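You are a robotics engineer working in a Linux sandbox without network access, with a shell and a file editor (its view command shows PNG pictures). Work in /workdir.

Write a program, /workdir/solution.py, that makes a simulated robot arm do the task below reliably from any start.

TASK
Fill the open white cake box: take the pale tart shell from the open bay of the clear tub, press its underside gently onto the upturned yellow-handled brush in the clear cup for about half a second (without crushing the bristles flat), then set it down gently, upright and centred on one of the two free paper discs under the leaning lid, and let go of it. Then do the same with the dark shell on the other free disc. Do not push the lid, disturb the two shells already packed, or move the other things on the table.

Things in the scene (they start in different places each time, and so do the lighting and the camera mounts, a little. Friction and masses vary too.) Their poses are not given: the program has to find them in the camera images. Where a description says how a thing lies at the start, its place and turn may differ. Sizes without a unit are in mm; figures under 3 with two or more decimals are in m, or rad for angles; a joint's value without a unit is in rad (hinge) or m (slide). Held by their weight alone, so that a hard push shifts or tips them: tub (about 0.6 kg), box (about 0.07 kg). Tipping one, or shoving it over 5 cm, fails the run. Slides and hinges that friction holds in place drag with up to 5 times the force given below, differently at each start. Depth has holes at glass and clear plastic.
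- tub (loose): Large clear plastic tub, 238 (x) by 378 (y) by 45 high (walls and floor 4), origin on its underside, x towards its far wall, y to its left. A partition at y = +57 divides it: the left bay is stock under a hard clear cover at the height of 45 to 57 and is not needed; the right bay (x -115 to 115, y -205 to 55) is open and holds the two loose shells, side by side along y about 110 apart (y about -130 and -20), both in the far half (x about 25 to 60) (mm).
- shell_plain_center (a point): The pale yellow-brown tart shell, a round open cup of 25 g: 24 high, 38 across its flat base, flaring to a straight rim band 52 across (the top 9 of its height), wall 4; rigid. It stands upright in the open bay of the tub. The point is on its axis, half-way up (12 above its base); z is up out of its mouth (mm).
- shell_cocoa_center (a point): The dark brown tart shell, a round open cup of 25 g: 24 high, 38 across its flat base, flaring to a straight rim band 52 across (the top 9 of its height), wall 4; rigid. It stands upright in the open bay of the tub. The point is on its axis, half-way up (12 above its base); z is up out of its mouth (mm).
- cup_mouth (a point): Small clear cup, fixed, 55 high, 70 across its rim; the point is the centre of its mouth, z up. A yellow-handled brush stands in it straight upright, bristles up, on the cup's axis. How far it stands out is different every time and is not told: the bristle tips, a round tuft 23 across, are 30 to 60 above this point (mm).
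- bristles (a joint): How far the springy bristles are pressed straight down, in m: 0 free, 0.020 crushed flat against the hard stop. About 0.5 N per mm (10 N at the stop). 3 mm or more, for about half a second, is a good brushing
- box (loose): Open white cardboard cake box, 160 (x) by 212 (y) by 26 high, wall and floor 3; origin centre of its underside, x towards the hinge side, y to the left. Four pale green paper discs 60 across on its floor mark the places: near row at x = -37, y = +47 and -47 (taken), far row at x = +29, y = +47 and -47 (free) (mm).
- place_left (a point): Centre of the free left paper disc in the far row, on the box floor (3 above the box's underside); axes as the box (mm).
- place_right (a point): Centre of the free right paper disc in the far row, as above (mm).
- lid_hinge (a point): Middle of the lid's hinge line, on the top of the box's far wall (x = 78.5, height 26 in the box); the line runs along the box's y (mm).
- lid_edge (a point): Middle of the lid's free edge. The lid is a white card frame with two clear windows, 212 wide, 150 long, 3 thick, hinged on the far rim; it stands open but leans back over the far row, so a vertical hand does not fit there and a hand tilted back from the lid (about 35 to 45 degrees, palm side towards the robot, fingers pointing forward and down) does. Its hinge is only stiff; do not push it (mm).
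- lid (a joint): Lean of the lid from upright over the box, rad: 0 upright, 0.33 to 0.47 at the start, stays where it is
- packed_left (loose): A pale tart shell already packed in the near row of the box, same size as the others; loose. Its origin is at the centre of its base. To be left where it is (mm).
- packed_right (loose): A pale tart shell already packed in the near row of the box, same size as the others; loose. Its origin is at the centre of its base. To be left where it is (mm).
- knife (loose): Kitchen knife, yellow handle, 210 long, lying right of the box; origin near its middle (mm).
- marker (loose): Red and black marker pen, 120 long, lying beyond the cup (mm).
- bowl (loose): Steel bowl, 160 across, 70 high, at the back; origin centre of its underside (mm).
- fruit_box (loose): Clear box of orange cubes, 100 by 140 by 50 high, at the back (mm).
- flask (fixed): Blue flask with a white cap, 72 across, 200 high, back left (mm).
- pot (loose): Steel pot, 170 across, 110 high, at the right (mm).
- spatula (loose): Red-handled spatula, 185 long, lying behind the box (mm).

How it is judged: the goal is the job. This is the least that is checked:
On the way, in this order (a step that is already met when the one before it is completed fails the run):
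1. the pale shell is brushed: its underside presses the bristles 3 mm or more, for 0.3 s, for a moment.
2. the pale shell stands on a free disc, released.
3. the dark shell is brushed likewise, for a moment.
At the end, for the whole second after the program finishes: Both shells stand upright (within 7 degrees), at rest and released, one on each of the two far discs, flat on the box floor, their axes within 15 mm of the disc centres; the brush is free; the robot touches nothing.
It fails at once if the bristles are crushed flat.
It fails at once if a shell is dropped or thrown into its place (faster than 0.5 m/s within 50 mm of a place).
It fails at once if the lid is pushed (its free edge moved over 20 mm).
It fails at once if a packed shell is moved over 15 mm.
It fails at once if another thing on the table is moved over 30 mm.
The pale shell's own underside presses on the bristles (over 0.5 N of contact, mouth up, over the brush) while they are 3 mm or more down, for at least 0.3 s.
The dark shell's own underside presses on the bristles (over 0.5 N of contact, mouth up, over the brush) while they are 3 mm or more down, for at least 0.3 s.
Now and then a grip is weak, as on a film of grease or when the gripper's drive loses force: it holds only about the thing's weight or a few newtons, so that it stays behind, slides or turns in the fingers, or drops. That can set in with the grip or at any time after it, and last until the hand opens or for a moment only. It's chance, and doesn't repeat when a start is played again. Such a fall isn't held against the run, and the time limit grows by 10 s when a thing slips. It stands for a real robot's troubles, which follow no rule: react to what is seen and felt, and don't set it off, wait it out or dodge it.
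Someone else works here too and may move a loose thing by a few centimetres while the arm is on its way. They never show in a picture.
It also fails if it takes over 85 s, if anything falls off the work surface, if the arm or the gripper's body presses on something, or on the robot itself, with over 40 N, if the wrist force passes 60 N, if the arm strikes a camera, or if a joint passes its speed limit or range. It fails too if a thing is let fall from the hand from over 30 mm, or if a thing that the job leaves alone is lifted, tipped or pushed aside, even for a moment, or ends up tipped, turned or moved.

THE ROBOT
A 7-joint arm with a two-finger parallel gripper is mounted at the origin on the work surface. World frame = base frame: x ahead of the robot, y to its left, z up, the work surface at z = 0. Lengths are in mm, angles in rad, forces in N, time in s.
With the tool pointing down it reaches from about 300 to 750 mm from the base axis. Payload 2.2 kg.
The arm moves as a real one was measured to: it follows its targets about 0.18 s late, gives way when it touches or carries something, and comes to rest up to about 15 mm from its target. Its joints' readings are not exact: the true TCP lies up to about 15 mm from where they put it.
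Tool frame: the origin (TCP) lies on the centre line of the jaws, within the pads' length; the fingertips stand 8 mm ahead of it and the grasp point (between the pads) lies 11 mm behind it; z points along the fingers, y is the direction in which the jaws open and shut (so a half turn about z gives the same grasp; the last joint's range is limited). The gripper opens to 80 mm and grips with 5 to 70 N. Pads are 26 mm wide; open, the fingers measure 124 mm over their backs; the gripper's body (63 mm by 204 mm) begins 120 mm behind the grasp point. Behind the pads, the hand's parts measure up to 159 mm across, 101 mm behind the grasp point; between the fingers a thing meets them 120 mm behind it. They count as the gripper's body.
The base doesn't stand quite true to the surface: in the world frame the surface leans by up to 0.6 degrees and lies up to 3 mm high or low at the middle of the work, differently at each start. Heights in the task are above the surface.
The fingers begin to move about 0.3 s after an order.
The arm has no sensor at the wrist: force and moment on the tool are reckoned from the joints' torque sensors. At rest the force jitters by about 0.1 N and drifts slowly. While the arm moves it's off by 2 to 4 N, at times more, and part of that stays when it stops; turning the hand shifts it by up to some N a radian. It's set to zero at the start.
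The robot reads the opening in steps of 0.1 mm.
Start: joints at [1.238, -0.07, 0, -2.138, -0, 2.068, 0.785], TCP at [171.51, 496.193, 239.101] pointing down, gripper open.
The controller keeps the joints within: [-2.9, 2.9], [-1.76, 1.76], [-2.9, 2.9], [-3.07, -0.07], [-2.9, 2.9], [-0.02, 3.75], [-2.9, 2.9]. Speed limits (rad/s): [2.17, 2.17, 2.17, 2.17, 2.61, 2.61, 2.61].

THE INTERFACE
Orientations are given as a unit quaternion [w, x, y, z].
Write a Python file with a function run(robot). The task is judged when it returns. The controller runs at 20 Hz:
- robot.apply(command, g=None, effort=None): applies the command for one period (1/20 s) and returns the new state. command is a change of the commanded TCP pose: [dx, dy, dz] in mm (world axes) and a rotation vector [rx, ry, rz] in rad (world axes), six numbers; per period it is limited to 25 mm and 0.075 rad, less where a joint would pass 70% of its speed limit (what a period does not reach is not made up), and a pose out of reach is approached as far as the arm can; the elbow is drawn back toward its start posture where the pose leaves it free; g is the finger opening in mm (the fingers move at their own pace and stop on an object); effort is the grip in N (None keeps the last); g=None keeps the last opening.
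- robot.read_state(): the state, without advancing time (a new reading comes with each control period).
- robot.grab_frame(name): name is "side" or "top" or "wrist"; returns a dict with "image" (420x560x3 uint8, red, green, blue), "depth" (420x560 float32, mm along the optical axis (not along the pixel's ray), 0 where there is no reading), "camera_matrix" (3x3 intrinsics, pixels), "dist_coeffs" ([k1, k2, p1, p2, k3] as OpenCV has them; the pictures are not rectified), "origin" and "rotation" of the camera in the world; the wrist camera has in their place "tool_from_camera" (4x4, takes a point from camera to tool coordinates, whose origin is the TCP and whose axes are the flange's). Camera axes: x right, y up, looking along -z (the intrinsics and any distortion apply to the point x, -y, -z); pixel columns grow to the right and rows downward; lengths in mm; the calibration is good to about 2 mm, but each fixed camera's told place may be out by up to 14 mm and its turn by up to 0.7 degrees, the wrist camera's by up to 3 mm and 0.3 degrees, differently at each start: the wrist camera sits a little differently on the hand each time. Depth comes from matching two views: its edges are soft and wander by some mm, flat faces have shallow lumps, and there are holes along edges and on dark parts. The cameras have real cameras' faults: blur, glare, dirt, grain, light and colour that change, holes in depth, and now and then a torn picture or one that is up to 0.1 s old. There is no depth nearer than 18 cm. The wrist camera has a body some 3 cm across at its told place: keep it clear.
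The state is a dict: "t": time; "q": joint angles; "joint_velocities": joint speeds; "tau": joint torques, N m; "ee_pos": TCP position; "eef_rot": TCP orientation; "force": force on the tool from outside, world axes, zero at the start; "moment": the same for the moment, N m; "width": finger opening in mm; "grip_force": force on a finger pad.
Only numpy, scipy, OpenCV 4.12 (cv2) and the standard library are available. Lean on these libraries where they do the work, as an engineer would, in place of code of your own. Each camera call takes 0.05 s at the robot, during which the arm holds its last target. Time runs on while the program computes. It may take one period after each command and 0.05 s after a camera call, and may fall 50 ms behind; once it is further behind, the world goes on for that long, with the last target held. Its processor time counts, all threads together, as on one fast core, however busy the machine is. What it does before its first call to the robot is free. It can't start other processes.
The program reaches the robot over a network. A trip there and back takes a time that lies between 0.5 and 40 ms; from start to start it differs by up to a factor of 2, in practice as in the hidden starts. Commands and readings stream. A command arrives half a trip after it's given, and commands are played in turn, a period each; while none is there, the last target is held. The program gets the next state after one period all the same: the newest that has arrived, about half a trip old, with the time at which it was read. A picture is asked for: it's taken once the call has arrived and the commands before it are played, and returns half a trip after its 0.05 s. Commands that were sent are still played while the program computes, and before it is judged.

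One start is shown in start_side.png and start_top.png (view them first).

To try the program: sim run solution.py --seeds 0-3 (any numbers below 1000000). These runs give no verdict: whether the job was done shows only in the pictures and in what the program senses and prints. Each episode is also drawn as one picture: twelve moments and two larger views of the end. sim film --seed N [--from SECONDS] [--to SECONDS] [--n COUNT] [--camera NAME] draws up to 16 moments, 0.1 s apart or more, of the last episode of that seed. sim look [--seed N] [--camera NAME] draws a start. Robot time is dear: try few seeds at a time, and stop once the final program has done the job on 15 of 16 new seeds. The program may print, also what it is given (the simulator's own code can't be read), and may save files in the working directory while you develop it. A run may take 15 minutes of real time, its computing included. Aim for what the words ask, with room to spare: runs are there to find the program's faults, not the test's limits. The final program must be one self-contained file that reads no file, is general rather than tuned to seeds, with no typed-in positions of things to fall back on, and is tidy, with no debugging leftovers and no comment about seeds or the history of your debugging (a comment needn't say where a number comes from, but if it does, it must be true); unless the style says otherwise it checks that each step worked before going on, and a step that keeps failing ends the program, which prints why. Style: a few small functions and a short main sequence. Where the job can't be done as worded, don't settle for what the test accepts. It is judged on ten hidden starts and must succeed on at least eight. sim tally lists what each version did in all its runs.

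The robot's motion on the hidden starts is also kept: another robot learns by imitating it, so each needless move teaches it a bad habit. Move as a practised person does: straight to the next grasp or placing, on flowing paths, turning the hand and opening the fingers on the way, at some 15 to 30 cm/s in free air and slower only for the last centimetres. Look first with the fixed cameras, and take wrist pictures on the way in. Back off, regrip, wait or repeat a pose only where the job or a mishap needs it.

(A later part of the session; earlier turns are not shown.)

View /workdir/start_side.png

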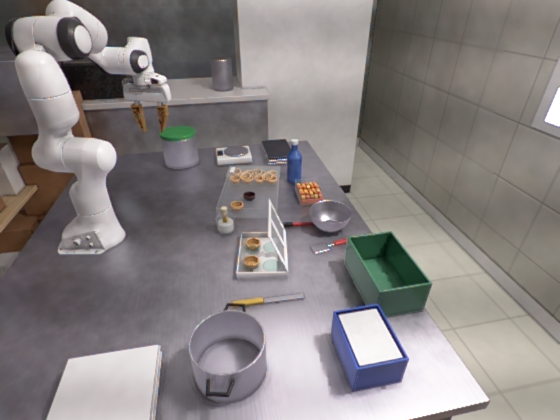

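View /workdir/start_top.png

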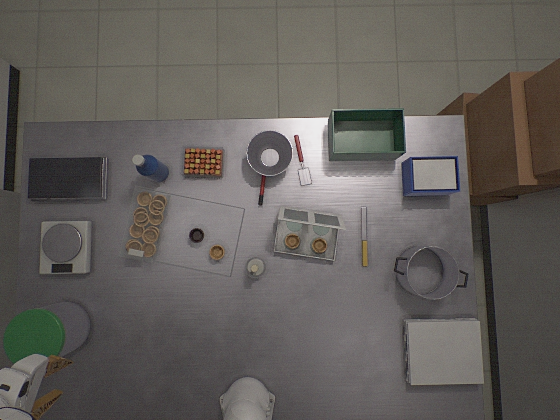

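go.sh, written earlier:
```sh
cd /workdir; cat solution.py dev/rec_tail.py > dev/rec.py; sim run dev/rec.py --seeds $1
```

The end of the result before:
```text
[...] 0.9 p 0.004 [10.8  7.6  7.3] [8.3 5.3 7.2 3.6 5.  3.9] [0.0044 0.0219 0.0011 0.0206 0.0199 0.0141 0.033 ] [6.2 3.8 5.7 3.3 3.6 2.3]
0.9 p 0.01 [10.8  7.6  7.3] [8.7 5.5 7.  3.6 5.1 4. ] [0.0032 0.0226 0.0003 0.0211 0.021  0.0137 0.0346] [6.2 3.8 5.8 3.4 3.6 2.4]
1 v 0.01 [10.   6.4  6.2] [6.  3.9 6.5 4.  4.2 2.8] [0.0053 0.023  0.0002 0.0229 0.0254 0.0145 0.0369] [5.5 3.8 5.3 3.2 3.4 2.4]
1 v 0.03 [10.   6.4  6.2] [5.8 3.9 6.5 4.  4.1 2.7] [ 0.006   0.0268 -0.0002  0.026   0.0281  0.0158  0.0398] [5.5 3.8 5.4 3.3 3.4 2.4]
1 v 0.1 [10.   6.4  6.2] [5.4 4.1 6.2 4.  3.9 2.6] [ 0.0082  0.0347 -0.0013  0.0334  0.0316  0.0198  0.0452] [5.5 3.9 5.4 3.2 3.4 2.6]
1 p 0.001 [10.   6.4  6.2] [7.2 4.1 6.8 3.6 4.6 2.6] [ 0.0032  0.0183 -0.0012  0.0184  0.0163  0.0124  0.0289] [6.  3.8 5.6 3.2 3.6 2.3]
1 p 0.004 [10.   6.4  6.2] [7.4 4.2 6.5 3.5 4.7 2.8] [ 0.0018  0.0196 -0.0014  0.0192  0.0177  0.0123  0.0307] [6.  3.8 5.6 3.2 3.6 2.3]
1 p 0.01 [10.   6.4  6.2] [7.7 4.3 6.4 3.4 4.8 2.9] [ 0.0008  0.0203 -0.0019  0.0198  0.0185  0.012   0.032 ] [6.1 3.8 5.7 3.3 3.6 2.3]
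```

```bash
cd /workdir; cat > dev/t10.py <<'E'
import sys;sys.path[:0]=['.','dev']
from show import *
import kin
from scipy.optimize import least_squares
np.set_printoptions(suppress=True,linewidth=200,precision=4)
D=[]
for k in sys.argv[1:]:
    S=steps(k);D.append(([x['s'] for x in S],np.array([x['ref'][0] for x in S]),np.array([x['ref'][1:] for x in S]),np.array([x['trim']+x.get('ff',0) for x in S])))
print(D[0][3][::20].round(3))
top,_,log,fr=pickle.load(open('data/h.pkl','rb'))
D.append(([s for x,s in log],np.array([s['t']-.05 for x,s in log]),np.array([x for x,s in log]),np.zeros((len(log),6))))
W=np.array([1,1,1,300,300,300])
def prep(d,lags):
    S,tr,ref,trim=d;t=np.array([s['t'] for s in S]);it=lambda A:np.mean([[np.interp(t-l,tr,c) for c in A.T] for l in lags],0).T
    due=it(ref);E=np.c_[due[:,:3]-[s['ee_pos'] for s in S],(hand_rotation(due)*Rotation.from_quat([s['eef_rot'] for s in S],scalar_first=True).inv()).as_rotvec()]+it(trim)
    J=np.array([kin.fk(s['q'])[2] for s in S]);J[:,:3]*=1000
    return E*W,J*W[:,None],np.array([s['joint_velocities'] for s in S]),np.array([s['q'] for s in S])
for i,d in enumerate(D):
 for lags in ((.13,.2,.27,.36),(.1,.15,.2,.28),(.06,.1)):
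  E,J,QD,Q=prep(d,lags)
  for mode,par in (('v',.01),('v',.04),('p',.002)):
    if mode=='v': s=np.tanh(QD/par)
    else:
        s=[np.zeros(7)]
        for dq in np.diff(Q,axis=0): s.append(np.clip(s[-1]+dq/par,-1,1))
        s=np.array(s)
    A=np.concatenate([J*s[:,None],J*QD[:,None]],2);n=20
    A=(A[n:]-A[:-n]).reshape(-1,14);y=(E[n:]-E[:-n]).ravel();c=np.linalg.lstsq(A,y,rcond=None)[0]
    print(i,lags[0],mode,par,y.reshape(-1,6).std(0)[:3].round(1),(y-A@c).reshape(-1,6).std(0).round(1),c[:7].round(3),c[7:].round(2))
E
python3 dev/t10.py 52588
```

```text
[[  0.      0.      0.     -0.      0.     -0.   ]
 [ -1.539  -6.133  -0.422   0.008  -0.002   0.009]
 [ 12.241  -2.282  -5.543   0.009  -0.012   0.025]
 [ 15.342  -2.882  -6.301   0.021  -0.016   0.02 ]
 [ 14.736  -4.126  -1.636   0.023  -0.025   0.013]
 [  0.646 -10.912   7.407   0.024  -0.016   0.006]
 [  0.544  -9.06    0.131   0.02   -0.012  -0.004]
 [ 18.123  -9.758  -4.872   0.009  -0.02    0.005]
 [ 15.857 -10.52   -3.439   0.     -0.027   0.011]
 [  9.422 -13.354 -13.646  -0.005  -0.017   0.012]
 [  3.491 -12.213  -8.397  -0.001  -0.007   0.008]
 [  5.618 -13.494  -5.976   0.002  -0.008   0.002]
 [ 17.056 -18.646  -7.934  -0.01   -0.022   0.01 ]
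 [ 14.694 -16.693  -5.703  -0.019  -0.03    0.008]
 [ 10.251 -13.571  -1.089  -0.017  -0.026   0.01 ]
 [ -3.019   2.186   3.662  -0.     -0.021   0.007]
 [  0.18    1.747  -0.438   0.002  -0.019   0.009]
 [ 17.855  -1.24   -8.366   0.015  -0.02    0.018]
 [ 18.474  -1.81   -7.606   0.025  -0.026   0.012]
 [ 13.436  -4.798   0.013   0.026  -0.027   0.01 ]
 [ -2.48  -10.879   1.144   0.02   -0.012   0.001]
 [ 20.543  -8.987  -4.143   0.011  -0.026   0.006]
 [ 14.086  -9.259  -9.633   0.004  -0.026   0.012]
 [  7.291  -9.96  -16.357  -0.001  -0.012   0.014]
 [ -1.087 -11.01   -7.033   0.     -0.008   0.007]
 [ 16.561 -16.523  -8.076  -0.012  -0.011   0.005]
 [ 17.924 -15.772  -7.588  -0.018  -0.022   0.01 ]
 [ 16.911 -13.515  -4.874  -0.012  -0.032   0.011]
 [  3.216  -7.913   5.6    -0.003  -0.03    0.007]]
0 0.13 v 0.01 [14.   6.8  8.5] [5.5 4.2 6.7 3.4 3.5 3. ] [ 0.002  0.005 -0.     0.01   0.02   0.005  0.025] [ 0.01  0.09 -0.    0.09  0.01  0.05  0.03]
0 0.13 v 0.04 [14.   6.8  8.5] [5.7 4.3 6.7 3.5 3.6 2.9] [ 0.002  0.004 -0.001  0.01   0.024  0.006  0.029] [ 0.01  0.09 -0.    0.09  0.01  0.05  0.03]
0 0.13 p 0.002 [14.   6.8  8.5] [6.4 4.3 6.8 3.3 4.  2.6] [ 0.     0.002 -0.002  0.004  0.012  0.004  0.021] [ 0.02  0.09 -0.    0.1   0.02  0.06  0.03]
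0 0.1 v 0.01 [17.2 10.5 12.3] [6.1 4.5 7.1 3.5 3.8 3.1] [ 0.002  0.006 -0.     0.01   0.021  0.006  0.027] [0.07 0.14 0.05 0.14 0.06 0.1  0.08]
0 0.1 v 0.04 [17.2 10.5 12.3] [6.3 4.7 7.1 3.6 3.8 3.1] [ 0.002  0.005 -0.001  0.01   0.025  0.006  0.03 ] [0.07 0.14 0.05 0.14 0.06 0.1  0.08]
0 0.1 p 0.002 [17.2 10.5 12.3] [7.2 4.8 7.3 3.7 4.2 2.9] [ 0.     0.001 -0.002  0.003  0.01   0.003  0.02 ] [0.07 0.15 0.06 0.16 0.07 0.11 0.09]
0 0.06 v 0.01 [24.1 22.1 19.9] [9.4 7.3 8.9 4.3 4.5 5.1] [0.003 0.01  0.    0.012 0.02  0.007 0.029] [0.16 0.22 0.14 0.22 0.15 0.18 0.17]
0 0.06 v 0.04 [24.1 22.1 19.9] [9.5 7.6 9.2 4.4 4.5 5.2] [ 0.003  0.008 -0.001  0.012  0.023  0.008  0.032] [0.16 0.23 0.15 0.23 0.14 0.18 0.17]
0 0.06 p 0.002 [24.1 22.1 19.9] [10.1  7.7  9.7  4.7  4.8  4.9] [-0.001 -0.001 -0.004  0.001  0.005  0.     0.017] [0.17 0.24 0.16 0.25 0.16 0.21 0.18]
1 0.13 v 0.01 [8.5 5.2 5.5] [4.8 2.6 4.  3.1 2.4 2.8] [ 0.003  0.011 -0.     0.01   0.01   0.005  0.018] [0.03 0.08 0.02 0.09 0.03 0.06 0.04]
1 0.13 v 0.04 [8.5 5.2 5.5] [4.9 2.7 3.9 3.1 2.5 2.9] [0.003 0.015 0.    0.013 0.017 0.007 0.024] [0.02 0.07 0.01 0.07 0.03 0.05 0.03]
1 0.13 p 0.002 [8.5 5.2 5.5] [4.5 2.6 4.2 3.1 2.5 2.4] [0.003 0.007 0.002 0.006 0.009 0.003 0.016] [0.02 0.08 0.01 0.1  0.03 0.07 0.04]
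1 0.1 v 0.01 [9.7 7.2 8.1] [4.9 2.9 4.3 3.4 2.6 3. ] [0.003 0.012 0.    0.01  0.011 0.006 0.019] [0.08 0.13 0.07 0.14 0.08 0.11 0.09]
1 0.1 v 0.04 [9.7 7.2 8.1] [5.  2.9 4.2 3.3 2.7 3.1] [0.003 0.016 0.001 0.013 0.018 0.008 0.025] [0.08 0.12 0.06 0.13 0.08 0.1  0.08]
1 0.1 p 0.002 [9.7 7.2 8.1] [4.8 3.  4.6 3.4 2.7 2.8] [0.002 0.007 0.001 0.006 0.009 0.003 0.015] [0.08 0.13 0.07 0.15 0.08 0.13 0.09]
1 0.06 v 0.01 [12.9 14.1 13.4] [5.9 4.9 5.9 4.  3.1 4.2] [0.004 0.013 0.    0.01  0.012 0.007 0.019] [0.17 0.21 0.16 0.23 0.17 0.21 0.18]
1 0.06 v 0.04 [12.9 14.1 13.4] [6.  4.9 6.  4.  3.2 4.3] [0.005 0.018 0.001 0.014 0.019 0.01  0.026] [0.17 0.2  0.16 0.22 0.16 0.19 0.17]
1 0.06 p 0.002 [12.9 14.1 13.4] [6.1 5.1 6.4 4.2 3.3 4.2] [0.002 0.007 0.001 0.006 0.009 0.003 0.014] [0.18 0.22 0.16 0.25 0.17 0.23 0.19]
```

```bash
cd /workdir; python3 - <<'E'
s=open('solution.py').read()
head=s[:s.index("class Scene:")]
mid=s[s.index("def clearance("):s.index("# ---------------------------------------------------------------- moving")]
head=head.replace('''JOINT_SPEEDS = np.array([2.17] * 4 + [2.61] * 3)
''','').replace('''PRESS_DEPTH, PRESS_FORCE = 8.0, (2.0, 6.5)  # aim in mm; least and greatest force in N
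ATTEMPTS = 4
''','''PRESS_DEPTH, ARM_GIVE = 8.0, 5.0            # how far to press the bristles; how far the arm yields to that
PRESS_FORCE = 2.2, 6.5                      # least and greatest, N
BUMP_FORCE = 20.0
ATTEMPTS = 4

# The arm's links (a, d, alpha), its joints' speed limits, friction bands (rad) and extra lags (s).
LINKS = np.array([(0, 0, 0, 82.5, -82.5, 0, 88), (333, 0, 316, 0, 384, 0, 0),
                  np.radians((0, -90, 90, 90, -90, 90, 90))]).T
JOINT_SPEEDS = np.array([2.17, 2.17, 2.17, 2.17, 2.61, 2.61, 2.61])
JOINT_FRICTION = np.array([0.002, 0.007, 0.001, 0.008, 0.013, 0.004, 0.02])
JOINT_LAG = np.array([0.02, 0.085, 0.01, 0.09, 0.02, 0.06, 0.035])
''')
head=head.replace('''mend."""
''','''mend."""


class PoorGrip(Mishap):
    """The shell is still in the fingers, but has to be gripped anew."""
''')
head=head.replace('''def shifted(''','''def twist(pose, rotation, position):
    """The shift and rotation vector that lead from a position and rotation to a pose."""
    return np.r_[pose[:3] - position, (hand_rotation(pose) * rotation.inv()).as_rotvec()]


def jacobian(q, tcp):
    axes, origin, columns = np.eye(3), np.zeros(3), []
    turns = Rotation.from_euler("XZ", np.c_[LINKS[:, 2], q]).as_matrix()
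    for (a, d, _), joint in zip(LINKS, turns):
        origin = origin + a * axes[:, 0]
        axes = axes @ joint
        origin = origin + d * axes[:, 2]
        columns.append(np.r_[np.cross(axes[:, 2], tcp - origin), axes[:, 2]])
    return np.array(columns).T


def shifted(''')
head=head.replace("BOX_STENCIL = box_stencil(2.0)","BOX_STENCIL = box_stencil(2.5)").replace("grid(near, 190, 190, 2.0)","grid(near, 200, 200, 2.5)").replace("np.arange(-9, 10, 1.5)","np.arange(-8, 9, 2)").replace("floor.sum() < 1000","floor.sum() < 600")
a=head.index("def find_held");b=head.index("def find_brush")
head=head[:a]+'''def find_held(view, base, axis):
    """Base and axis of the shell between the fingers, in the tool frame."""
    middle = view.tcp + view.hand @ (base + 12 * axis)
    points = off_the_fingers(view, view.cloud(3, middle, 36), SHELL_WIDTH)
    points = points[np.linalg.norm(points - middle, axis=1) < 36]
    for swing in (0, 0.6, -0.6):
        guess = view.hand @ Rotation.from_euler("y", swing).apply(axis)
        fit = fit_shell(points, middle - 12 * guess, guess, free_tilt=True)
        if fit is not None:
            return (fit[0] - view.tcp) @ view.hand, fit[1] @ view.hand
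    return None


'''+head[b:]
head=head.replace("17 < min(size)","18 < min(size)")
mid=mid.replace("margin=35","margin=32")
scene='''class Scene:
    """Where things are thought to be."""

    def __init__(self, tub, cup, box, shells):
        self.tub, self.box = tub, Estimate(box)
        self.brush = Estimate(cup + 115 * UP)       # as high as it can be, until it is seen
        self.shells = {name: Estimate(base) for name, base in shells.items()}
        self.filled = list(PACKED)
        self.picked_at = None                       # base point and heading of the last grasp
        self.bumps = np.empty((0, 3))               # where the fingertips met something unforeseen

    def packed_shells(self):
        return [in_world(self.box.value, x, y, BOX_FLOOR) for x, y in self.filled]

    def place_point(self, name):
        return in_world(self.box.value, *PLACES[name], BOX_FLOOR)

    def obstacles(self, name, brush=True):
        parts = [points @ turn(frame[3]).T + frame[:3]
                 for points, frame in ((TUB_POINTS, self.tub), (BOX_POINTS, self.box.value))]
        shells = self.packed_shells() + [shell.value for other, shell in self.shells.items() if other != name]
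        parts += [circles((26, 24)) + base for base in shells]
        return cKDTree(np.vstack(parts + [self.bumps] + [BRUSH_POINTS + self.brush.value] * brush))


'''
head=head.replace("np.vstack([outline(80, 106, 26), LIDS] + [circles((26, 27)) + [x, y, 0] for x, y in PACKED])","np.vstack([outline(80, 106, 26), LIDS])")
tail='''# ---------------------------------------------------------------- moving

class Arm:
    """Follows a lead point that runs from goal to goal; a moving average rounds off its corners.

    Joint friction is fed forward. The remaining error, against the path as it was a lag ago, is
    trimmed away. Goals are functions, so that they follow what the camera reports on the way."""
    SUBSTEP, SMOOTHING, LAGS = 0.01, 34, np.array([0.13, 0.2, 0.27, 0.36])
    TRIM_GAIN = np.repeat((0.14, 0.07), 3)
    LOOK_TIME, PICTURE_AGE = 0.07, 0.055

    def __init__(self, robot):
        self.robot, self.states = robot, deque([robot.read_state()], 6)
        forward = self.rotation.apply([1, 0, 0])
        self.lead = np.r_[self.tcp, np.arctan2(forward[1], forward[0]), 0]
        self.trail = deque([self.lead] * self.SMOOTHING, self.SMOOTHING)
        self.path = deque([np.r_[self.time, self.lead]], 16)
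        self.sent, self.trim, self.boost = (self.tcp, self.rotation), np.zeros(6), np.zeros(6)
        self.pace, self.looked, self.opening = 1.0, -1.0, OPEN
        self.held = None        # base and axis of the gripped shell, in the tool frame
        self.touching = False   # in contact the height is not trimmed
        self.bumped = False

    state = property(lambda self: self.states[-1])
    tcp = property(lambda self: self.state["ee_pos"])
    rotation = property(lambda self: Rotation.from_quat(self.state["eef_rot"], scalar_first=True))
    time = property(lambda self: self.state["t"])
    width = property(lambda self: self.state["width"])

    def push(self, readings=3):
        """The upward force on the tool, averaged over the last readings."""
        return np.mean([state["force"][2] for state in list(self.states)[-readings:]])

    def gap(self, pose):
        return np.linalg.norm(pose[:3] - self.tcp)

    def advance(self, goal, speed, duration):
        for _ in range(max(1, round(duration * self.pace / self.SUBSTEP))):
            gap = goal - self.lead
            time_left = max(np.linalg.norm(gap[:3]) / speed, np.linalg.norm(gap[3:]) / TURN_RATE)
            self.lead = goal if time_left <= self.SUBSTEP else self.lead + gap * self.SUBSTEP / time_left
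            self.trail.append(self.lead)
        return np.mean(self.trail, axis=0)

    def tracking_error(self):
        times, *columns = np.array(self.path).T
        due = np.array([np.interp(self.time - self.LAGS, times, column).mean() for column in columns])
        return twist(due, self.rotation, self.tcp)

    def correction(self):
        """What to add to the path for the arm to stay on it. Also slows the pace where joints would race."""
        first, last = self.trail[0], self.trail[-1]
        velocity = twist(last, hand_rotation(first), first[:3]) * self.pace / (self.SMOOTHING * self.SUBSTEP)
        change = self.tracking_error() * self.TRIM_GAIN / (1 + (np.linalg.norm(velocity[:3]) / 200) ** 2)
        change[2] *= not self.touching
        self.trim += change
        J, measured = jacobian(self.state["q"], self.tcp), self.state["joint_velocities"]
        rates = measured + np.linalg.pinv(J) @ (velocity + change / 0.05 - J @ measured)
        strain = np.max(np.abs(rates) / JOINT_SPEEDS)
        self.pace = np.clip(self.pace * np.clip(0.5 / max(strain, 0.1), 0.7, 1.1), 0.4, 1)
        self.boost += 0.6 * (J @ (JOINT_FRICTION * np.tanh(rates / 0.03) + JOINT_LAG * rates) - self.boost)
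        return self.trim + self.boost

    def step(self, goal, speed, look=None, look_interval=0.3):
        """One control period towards goal, followed by a look if one is wanted and due."""
        looking = look is not None and self.time - self.looked > look_interval
        pose = self.advance(goal, speed, 0.05 + looking * self.LOOK_TIME / 2)
        extra = self.correction()
        self.path.append(np.r_[self.time, pose])
        position, rotation = self.sent
        command = np.r_[pose[:3] + extra[:3] - position,
                        (Rotation.from_rotvec(extra[3:]) * hand_rotation(pose) * rotation.inv()).as_rotvec()]
        command /= max(1, np.linalg.norm(command[:3]) / 24, np.linalg.norm(command[3:]) / 0.07)
        self.sent = position + command[:3], Rotation.from_rotvec(command[3:]) * rotation
        self.states.append(self.robot.apply(command, self.opening, GRIP_FORCE))
        self.feel()
        if looking:
            look(self.wrist_view())
            self.path.append(np.r_[self.time - 0.05, pose])
            self.advance(goal, speed, self.LOOK_TIME / 2)

    def feel(self):
        if self.held is not None and self.width < SHELL_WIDTH - 10:
            self.held = None
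            raise Mishap("the shell slipped out of the fingers")
        was_bumped, self.bumped = self.bumped, np.linalg.norm(self.state["force"]) > BUMP_FORCE - 5 * self.bumped
        if self.bumped and not was_bumped:
            raise Mishap("the hand bumped into something")

    def wrist_view(self):
        before, frame = self.state, self.robot.grab_frame("wrist")
        self.states.append(self.robot.read_state())
        self.looked = self.time
        share = 1 - self.PICTURE_AGE / max(self.time - before["t"], self.PICTURE_AGE)
        both = Rotation.from_quat([before["eef_rot"], self.state["eef_rot"]], scalar_first=True)
        return View(frame, before["ee_pos"] + share * (self.tcp - before["ee_pos"]),
                    both.mean([1 - share, share]).as_matrix())

    def reached(self, goal):
        return np.abs(goal() - self.lead).max() < 1e-6

    def move(self, goal, speed, look=None):
        """Heads for goal() and returns without stopping, so that moves flow into one another."""
        while not self.reached(goal):
            self.step(goal(), speed, look)

    def wait(self, goal, done, seconds, look=None, speed=NEAR):
        """Heads for goal() and stays there until done(); tells whether that came about in time."""
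        deadline = self.time + seconds
        while not done():
            if self.time > deadline:
                return False
            self.step(goal(), speed, look, look_interval=0.14)
        return True

    def halt(self, pose):
        """Drops the rest of the path."""
        self.lead = pose
        self.trail.extend([pose] * self.SMOOTHING)

    def carrying_pose(self, point, yaw):
        """The pose that has the held shell as upright as can be, just resting on a point."""
        base, axis = self.held
        pose = np.r_[point, yaw, np.clip(np.arctan2(axis[0], -axis[2]), TILT - 0.02, TILT + 0.15)]
        base, axis, fingertip = hand_rotation(pose).apply([base, axis, (-11, 0, 8)])
        pose[:2] -= (base + 12 * axis)[:2]
        pose[2] -= min(base[2] - 19 * np.hypot(*axis[:2]), fingertip[2])
        return pose


def travel(arm, scene, name, goal, look=None, look_within=150, until=lambda: False):
    """Goes to goal() around whatever is in the way, looking over the last stretch."""
    hand = hand_points(arm.opening or SHELL_WIDTH, laden=arm.held is not None)
    for leg in [lambda via=via: via for via in detour(scene.obstacles(name), hand, arm.lead, goal())] + [goal]:
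        while not (arm.reached(leg) or until()):
            arm.step(leg(), FAST, look if arm.gap(goal()) < look_within else None)


def off_line(arm, pose):
    """The TCP's distance from the line that runs along the fingers through a pose."""
    return np.linalg.norm(np.cross(arm.tcp - pose[:3], hand_rotation(pose).apply(UP)))


# ---------------------------------------------------------------- the steps of the job

def grasp_pose(base, yaw):
    return np.r_[base + GRASP_AHEAD * ahead(yaw) + GRASP_HEIGHT * UP, yaw, TILT]


def pick(arm, scene, name):
    shell = scene.shells[name]
    shell.doubt()
    arm.opening = OPEN
    yaw = best_heading(scene.obstacles(name), hand_points(OPEN, laden=False),
                       lambda yaw: grasp_pose(shell.value, yaw), shell.value, easy_slant(shell.value))

    def above(distance):
        return lambda: backed_off(grasp_pose(shell.value, yaw), distance)

    def look(view):
        shell.add(find_shell(view, name, shell.value, 80, scene.packed_shells(), arm.width))

    travel(arm, scene, name, above(105), look, look_within=120)
    arm.move(above(65), NEAR, look)
    if not arm.wait(above(65), lambda: shell.last is not None, 1.5, look):
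        raise Mishap(f"the {name} shell is not where it was seen")
    arm.move(above(34), NEAR, look)
    if not arm.wait(above(34), lambda: shell.sure and off_line(arm, above(0)()) < 8, 2.5, look):
        raise Mishap(f"could not line up with the {name} shell")
    arm.move(above(0), SLOW, look)
    if not arm.wait(above(0), lambda: arm.gap(above(0)()) < 4.5, 2.0, speed=SLOW):
        raise Mishap(f"the fingers did not get down around the {name} shell")
    arm.opening = 0.0
    arm.wait(above(0), lambda: arm.state["grip_force"] > 0.5 * GRIP_FORCE, 1.0, speed=SLOW)
    if not SHELL_WIDTH - 7 < arm.width < SHELL_WIDTH + 4:
        raise Mishap(f"the fingers closed to {arm.width:.0f} mm, not on the {name} shell's rim")
    base, axis = arm.rotation.inv().apply([shell.value - arm.tcp, UP])
    arm.held, scene.picked_at = (base * [1, 0, 1], axis), (shell.value, yaw)
    lifted = shifted(arm.lead, 40, 12)
    arm.move(lambda: lifted, NEAR)


def watch_held(arm, view):
    """Follows the shell if it has slid or turned in the fingers."""
    arm.held = find_held(view, *arm.held) or arm.held


def check_grip(arm, name):
    base, axis = hand_rotation(np.r_[0, 0, 0, 0, TILT]).apply(arm.held)
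    slide = np.linalg.norm(base + GRASP_HEIGHT * axis + [GRASP_AHEAD, 0, 0])
    if slide > 11 or axis[2] < np.cos(np.radians(15)):
        raise PoorGrip(f"the {name} shell has slid or turned in the fingers")


def reach_brush(arm, scene, name):
    """Brings the shell over the brush; the first time from behind, where the camera sees the tuft."""
    brush = scene.brush
    lowest = brush.value - (PRESS_DEPTH if brush.sure else PRESS_DEPTH + 30) * UP
    yaw = best_heading(scene.obstacles(name, brush=False), hand_points(SHELL_WIDTH, laden=True),
                       lambda yaw: grasp_pose(lowest, yaw), lowest, easy_slant(lowest) - 0.2)

    def over(up, back=0):
        return lambda: shifted(arm.carrying_pose(brush.value, yaw), up, back)

    def look(view):
        watch_held(arm, view)
        brush.add(find_brush(view, brush.value))

    if brush.sure:
        travel(arm, scene, name, over(24), lambda view: watch_held(arm, view))
    else:
        travel(arm, scene, name, over(18, 75), look, look_within=100)
        if not any(arm.wait(over(*spot), lambda: brush.sure, 1.4, look) for spot in ((18, 68), (25, 110))):
            raise Mishap("the brush is not to be seen")
        arm.move(over(18, 8), NEAR)
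    check_grip(arm, name)
    return over


def brush_shell(arm, scene, name):
    over = reach_brush(arm, scene, name)
    if not arm.wait(over(8), lambda: arm.gap(over(13)()) < 8, 2.0, speed=SLOW):
        raise Mishap(f"could not bring the {name} shell over the brush")
    free, (least, most) = arm.push(6), PRESS_FORCE
    aim, pressed, deadline = PRESS_DEPTH + ARM_GIVE, 0.0, arm.time + 2.5
    while pressed < 0.3 and arm.time < deadline:
        force, depth = arm.push() - free, over(0)()[2] - arm.tcp[2]
        arm.touching = depth > -2
        if force > least and depth > 4 or force > 4:
            pressed += 0.05
        elif arm.reached(over(-aim)) and depth < PRESS_DEPTH + 4:
            aim += 0.6
        if force > most:
            aim -= 1.5
        arm.step(over(-aim)(), 50)
    arm.move(over(20), NEAR)
    arm.touching = False
    if pressed < 0.3:
        raise PoorGrip(f"the {name} shell gave way instead of pressing the bristles")


def set_down(arm, goal):
    """Lowers the shell until it is felt to stand, and lets go."""
    arm.move(lambda: shifted(goal(), 7), SLOW)
    free = arm.push(6)
    arm.wait(lambda: shifted(goal(), -3), lambda: arm.push(2) - free > (2.0 if arm.gap(goal()) < 5 else 8)
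             or arm.tcp[2] < goal()[2] - 2, 1.8, speed=TOUCH)
    if arm.gap(goal()) > 9:
        raise Mishap("the shell met something on the way down")
    rest = arm.lead
    arm.held, arm.opening, arm.touching = None, RELEASE, True
    arm.wait(lambda: rest, lambda: arm.width > SHELL_WIDTH + 3, 1.5)
    arm.touching = False


def back_out(arm):
    """Leaves along the slope that passes between the lid and the packed shells."""
    start = arm.lead
    arm.move(lambda: shifted(start, 34, 11), NEAR)
    arm.move(lambda: shifted(start, 95, 62), 180)


def place(arm, scene, name):
    box = scene.box
    box.doubt()

    def over(up, back=0):
        return lambda: shifted(arm.carrying_pose(scene.place_point(name), box.value[3]), up, back)

    def look(view):
        watch_held(arm, view)
        box.add(find_box(view, box.value))

    travel(arm, scene, name, over(105, 80), look, look_within=130)
    arm.move(over(70, 48), NEAR, look)
    if not arm.wait(over(70, 48), lambda: box.sure and abs((arm.tcp - arm.lead[:3]) @ turn(box.value[3])[:, 1]) < 30,
                    2.5, look):
        raise Mishap("the box is not to be seen")
    check_grip(arm, name)
    arm.move(over(34, 10), 90, look)
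    set_down(arm, over(0))
    back_out(arm)


def check_placed(arm, scene, name):
    """Looks back at the disc while leaving the box."""
    shell = scene.shells[name] = Estimate(scene.place_point(name))

    def look(view):
        shell.add(find_shell(view, name, scene.place_point(name), 40, scene.packed_shells(), arm.width))

    def centred():
        return shell.last is not None and np.hypot(*(shell.last - scene.place_point(name))[:2]) < 9

    if not arm.wait(lambda: arm.lead, centred, 1.2, look):
        raise Mishap(f"the {name} shell does not stand centred on its disc")
    scene.filled.append(PLACES[name])
    del scene.shells[name]


# ---------------------------------------------------------------- mishaps

def put_back(arm, scene, name):
    """Stands the shell where it was taken from, to be gripped anew."""
    base, yaw = scene.picked_at
    travel(arm, scene, name, lambda: shifted(arm.carrying_pose(base, yaw), 60, 15))
    set_down(arm, lambda: arm.carrying_pose(base, yaw))
    scene.shells[name] = Estimate(base)
    clear = backed_off(arm.lead, 65)
    arm.move(lambda: clear, NEAR)


def search(arm, scene, name, near):
    """Rises over a point, looking for the shell on the table and on top of the brush."""
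    shell = scene.shells[name] = Estimate(near * [1, 1, 0])
    arm.opening, yaw = OPEN, arm.lead[3]

    def look(view):
        for spot, reach in ((shell.value, 170), (scene.brush.value, 25)):
            if shell.last is None:
                shell.add(find_shell(view, name, spot, reach, scene.packed_shells(), arm.width))

    def found():
        return shell.last is not None

    for back in (40, 150):
        lookout = shifted(np.r_[shell.value, yaw, 0.2], 210, back)
        travel(arm, scene, name, lambda: lookout, look, look_within=np.inf, until=found)
        if arm.wait(lambda: lookout, found, 0.9, look):
            return
    raise Failure(f"the {name} shell is nowhere to be seen standing upright")


def recover(arm, scene, name, mishap):
    """Gets the hand clear, and the shell either well gripped or found again."""
    near, arm.touching = arm.states[0]["ee_pos"], False
    if arm.bumped:
        tips = arm.tcp + arm.rotation.apply(lattice((-10, 10), (-arm.width / 2, arm.width / 2), [8]))
        scene.bumps = np.vstack([scene.bumps, tips])
        arm.halt(np.r_[arm.tcp, arm.lead[3:]])
    if arm.held is None:
        arm.opening = RELEASE
        arm.wait(lambda: arm.lead, lambda: arm.width > SHELL_WIDTH + 3 or arm.state["grip_force"] < 1, 1.0)
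    if arm.lead[2] < 80:
        clear = shifted(arm.lead, 34, 11)
        arm.move(lambda: clear, NEAR)
    if arm.held is None:
        search(arm, scene, name, near)
    elif isinstance(mishap, PoorGrip):
        put_back(arm, scene, name)


# ---------------------------------------------------------------- the job

def look_over_table(robot):
    for _ in range(ATTEMPTS):
        scene = survey(View(robot.grab_frame("top")), robot.read_state()["ee_pos"])
        if scene is not None:
            return scene
    raise Failure("the top camera does not show the tub, both shells, the cup and the box")


def pack(arm, scene, name):
    brushed, mishap = False, None
    for _ in range(ATTEMPTS):
        try:
            if mishap is not None:
                recover(arm, scene, name, mishap)
            if arm.held is None:
                pick(arm, scene, name)
            if not brushed:
                brush_shell(arm, scene, name)
                brushed = True
            place(arm, scene, name)
            check_placed(arm, scene, name)
            return
        except Mishap as error:
            print(f"{arm.time:.1f} s: {error}.")
            mishap = error
    raise Failure(f"{ATTEMPTS} attempts at the {name} shell failed, the last because {mishap}")


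def run(robot):
    try:
        scene = look_over_table(robot)
        arm = Arm(robot)
        for name in PLACES:
            pack(arm, scene, name)
        arm.wait(lambda: arm.lead, lambda: arm.gap(arm.lead) < 10, 1.0)
        print("Both shells are brushed and packed.")
    except Failure as reason:
        print(f"Stopped: {reason}.")
'''
open('solution.py','w').write(head+scene+mid+tail)
r=open('dev/rec_tail.py').read()
r=r.replace("_fmt(_A['a'].force)","_fmt(_A['a'].state['force'])").replace("self.tracking_error()[0]","self.tracking_error(),ff=self.boost.copy()").replace("'recover')","'recover','check_placed')")
r=r.replace("        if enter: _ev(","        if n=='check_placed': _A.setdefault('pp',[]).append((a[1].place_point(a[2]),len(_L['ev'])))\n        if enter: _ev(")
r=r.replace("        if not enter:","        if n=='find_shell' and r is not None and a[3]==40: _A.setdefault('off',[]).append(np.round(r-a[2]).astype(int).tolist())\n        if not enter:")
r=r.replace(",[e for e in _L['ev'] if '!!' in e])",",'off',_A.get('off'))")
open('dev/rec_tail.py','w').write(r)
E
python3 -c "
import sys;sys.path[:0]=['.','dev']
import solution as s,kin,numpy as np
p,R,J,_=kin.fk(kin.q0+.3);J[:3]*=1000;print(abs(J-s.jacobian(kin.q0+.3,p)).max())"
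sh dev/go.sh 5; cat data/r52336/ev.txt; python3 dev/show.py 52336
```

View /workdir/b.png

```text
2.2737367544323206e-13
seed 5: ran (35.9 s, 0.3 s of it while the program computed)
  peaks (forces smoothed over 0.04 s; joint_speed as a share of its limit): {'wrist_N': 5.17, 'joint_speed': 0.7}
  printed:
    20.5 s: the shell slipped out of the fingers.
    Both shells are brushed and packed.
    REC 52336 frames 29 margin 0.11 j4 maxerr 28 off [[3, -3, -1], [-1, -2, -1]]
seed 5 drawn, picture: /workdir/pics/film_15_5.png
1 run
0.37 [172 497 240] >> pick F[-0.13 -0.16  0.04]
0.37 [172 497 240]    best_heading[-1] 1.8980367387799661 (4ms)
0.37 [172 497 240]    detour[-1] [] (0ms)
2.20 [369 192 141]    find_shell[0] [405.71 174.34  10.76] (19ms)
2.67 [414 140 116]    find_shell[1] [401.74 171.64   7.93] (11ms)
3.11 [407 149  70]    find_shell[2] [402.54 172.36   8.17] (11ms)
3.54 [408 162  58]    find_shell[3] [401.86 173.09   7.83] (16ms)
5.04 [404 176  34] >> brush_shell F[ 0.82 -4.25 -0.09]
5.04 [404 176  34]    best_heading[3] 0.5713090628525058 (4ms)
5.04 [404 176  34]    detour[3] [] (4ms)
6.47 [522  88 124]    find_held[4] [-11.16   0.25  14.47] [ 0.53  0.02 -0.85] (7ms)
6.47 [522  88 124]    find_brush[4] [651.38  89.07 106.47] (4ms)
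6.86 [559  63 142]    find_held[5] [-11.17   0.49  14.35] [ 0.54  0.01 -0.84] (8ms)
6.86 [559  63 142]    find_brush[5] [652.7   88.83 108.48] (4ms)
9.16 [656  91 122] >> place F[-0.24 -2.62  4.52]
9.16 [656  91 122]    detour[5] [array([ 4.54373363e+02, -5.79484569e+00,  1.64533279e+02,   (40ms)
10.94 [ 424 -135  139]    find_held[6] [-11.27   0.38  14.26] [ 0.54  0.01 -0.84] (3ms)
10.94 [ 424 -135  139]    find_box[6] [ 482.   -190.5     8.27   -0.21] (24ms)
11.43 [ 432 -220  135]    find_held[7] [-11.05   0.14  14.36] [ 0.53  0.02 -0.85] (4ms)
11.43 [ 432 -220  135]    find_box[7] [ 479.5  -193.      6.9    -0.21] (32ms)
11.91 [ 453 -227  104]    find_held[8] [-11.7    0.21  14.11] [ 0.55  0.02 -0.83] (4ms)
11.91 [ 453 -227  104]    find_box[8] [ 477.83 -194.67    5.83   -0.21] (28ms)
12.39 [ 472 -239   76]    find_held[9] [-11.28   0.24  14.32] [ 0.54  0.01 -0.84] (8ms)
12.39 [ 472 -239   76]    find_box[9] [ 478.39 -194.11    4.74   -0.21] (44ms)
12.44 [ 476 -240   74] >> set_down F[ 1.56 -1.83 -0.84]
15.14 [ 500 -246   24] >> back_out F[ 0.09 -2.22 -0.44]
15.89 [ 478 -250   67] >> check_placed F[ 0.44 -0.64  0.52]
16.02 [ 464 -247   88]    find_shell[10] [ 499.57 -249.01    7.5 ] (11ms)
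16.02 [ 464 -247   88] >> pick F[ 0.46 -1.35 -0.15]
16.02 [ 464 -247   88]    best_heading[10] 1.1189542683531424 (4ms)
16.02 [ 464 -247   88]    detour[10] [] (4ms)
17.41 [417 -73 118]    find_shell[11] [430.04  62.5    9.43] (18ms)
17.84 [406 -15 119]    find_shell[12] [428.26  62.98   8.41] (11ms)
18.27 [406  22 102]    find_shell[13] [427.04  64.55   8.6 ] (20ms)
18.71 [420  49  58]    find_shell[14] [427.16  66.55   9.25] (20ms)
20.26 [430  66  32] >> brush_shell F[ 0.05 -3.38  1.14]
20.26 [430  66  32]    best_heading[14] 0.5718080452951222 (4ms)
20.26 [430  66  32]    detour[14] [array([6.09219207e+02, 8.44802549e+01, 1.67114118e+02, 6.81 (12ms)
20.51 [440  57  53] !! the shell slipped out of the fingers
20.51 [440  57  53] >> recover F[-0.03 -3.66 -0.5 ]
20.51 [440  57  53] >> search F[-0.03 -3.66 -0.5 ]
20.51 [440  57  53]    detour[14] [] (4ms)
20.64 [454  56  76]    find_shell[15] None (16ms)
20.64 [454  56  76]    find_shell[15] None (4ms)
21.07 [465  57 129]    find_shell[16] None (12ms)
21.07 [465  57 129]    find_shell[16] None (4ms)
21.40 [433  51 171]    find_shell[17] [441.52  53.98   8.61] (32ms)
21.40 [433  51 171] >> pick F[ 1.44 -1.46 -0.14]
21.40 [433  51 171]    best_heading[17] 1.081575623083335 (8ms)
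21.40 [433  51 171]    detour[17] [] (4ms)
21.83 [402  29 182]    find_shell[18] [441.56  51.78  10.33] (16ms)
22.32 [411  14 118]    find_shell[19] [438.96  53.58   8.85] (16ms)
22.75 [429  30  88]    find_shell[20] [438.97  55.13   9.31] (24ms)
23.18 [437  46  52]    find_shell[21] [438.89  56.44   9.11] (20ms)
24.58 [442  56  32] >> brush_shell F[-1.79 -4.52 -1.69]
24.58 [442  56  32]    best_heading[21] 0.5718080452951222 (4ms)
24.58 [442  56  32]    detour[21] [array([535.99914852, 115.37264901, 171.83978854,   0.826691 (32ms)
25.42 [523  97 161]    find_held[22] [-14.35   0.6   17.69] [ 0.52  0.   -0.86] (10ms)
25.85 [593 104 167]    find_held[23] [-14.1    0.34  17.76] [ 0.51  0.01 -0.86] (8ms)
27.70 [658  91 127] >> place F[-0.82 -3.37  3.32]
27.70 [658  91 127]    detour[23] [array([ 4.47279828e+02, -5.80097564e+01,  1.68801410e+02, - (19ms)
28.93 [470 -42 162]    find_held[24] [-13.95   0.58  17.9 ] [ 0.51  0.01 -0.86] (7ms)
28.93 [470 -42 162]    find_box[24] [ 480.7  -186.8     6.67   -0.21] (24ms)
29.37 [ 444 -113  144]    find_held[25] [-14.04   0.61  17.75] [ 0.51  0.   -0.86] (8ms)
29.37 [ 444 -113  144]    find_box[25] [ 480.7  -186.8     7.86   -0.21] (40ms)
29.85 [ 466 -126  115]    find_held[26] [-14.28   0.35  17.77] [ 0.52  0.01 -0.86] (4ms)
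29.85 [ 466 -126  115]    find_box[26] [ 480.7  -189.3     7.26   -0.21] (28ms)
30.33 [ 484 -133  110]    find_held[27] [-14.     0.94  18.03] [ 0.51 -0.01 -0.86] (8ms)
30.33 [ 484 -133  110]    find_box[27] [ 480.7  -188.46    5.9    -0.21] (32ms)
30.68 [ 489 -142   99] >> set_down F[ 1.43 -0.58  0.45]
32.63 [ 521 -150   30] >> back_out F[ 0.72 -2.26  0.85]
33.38 [ 513 -147   78] >> check_placed F[ 0.71 -1.71  1.04]
33.52 [ 502 -146   91]    find_shell[28] [ 518.32 -150.84    8.66] (16ms)
```

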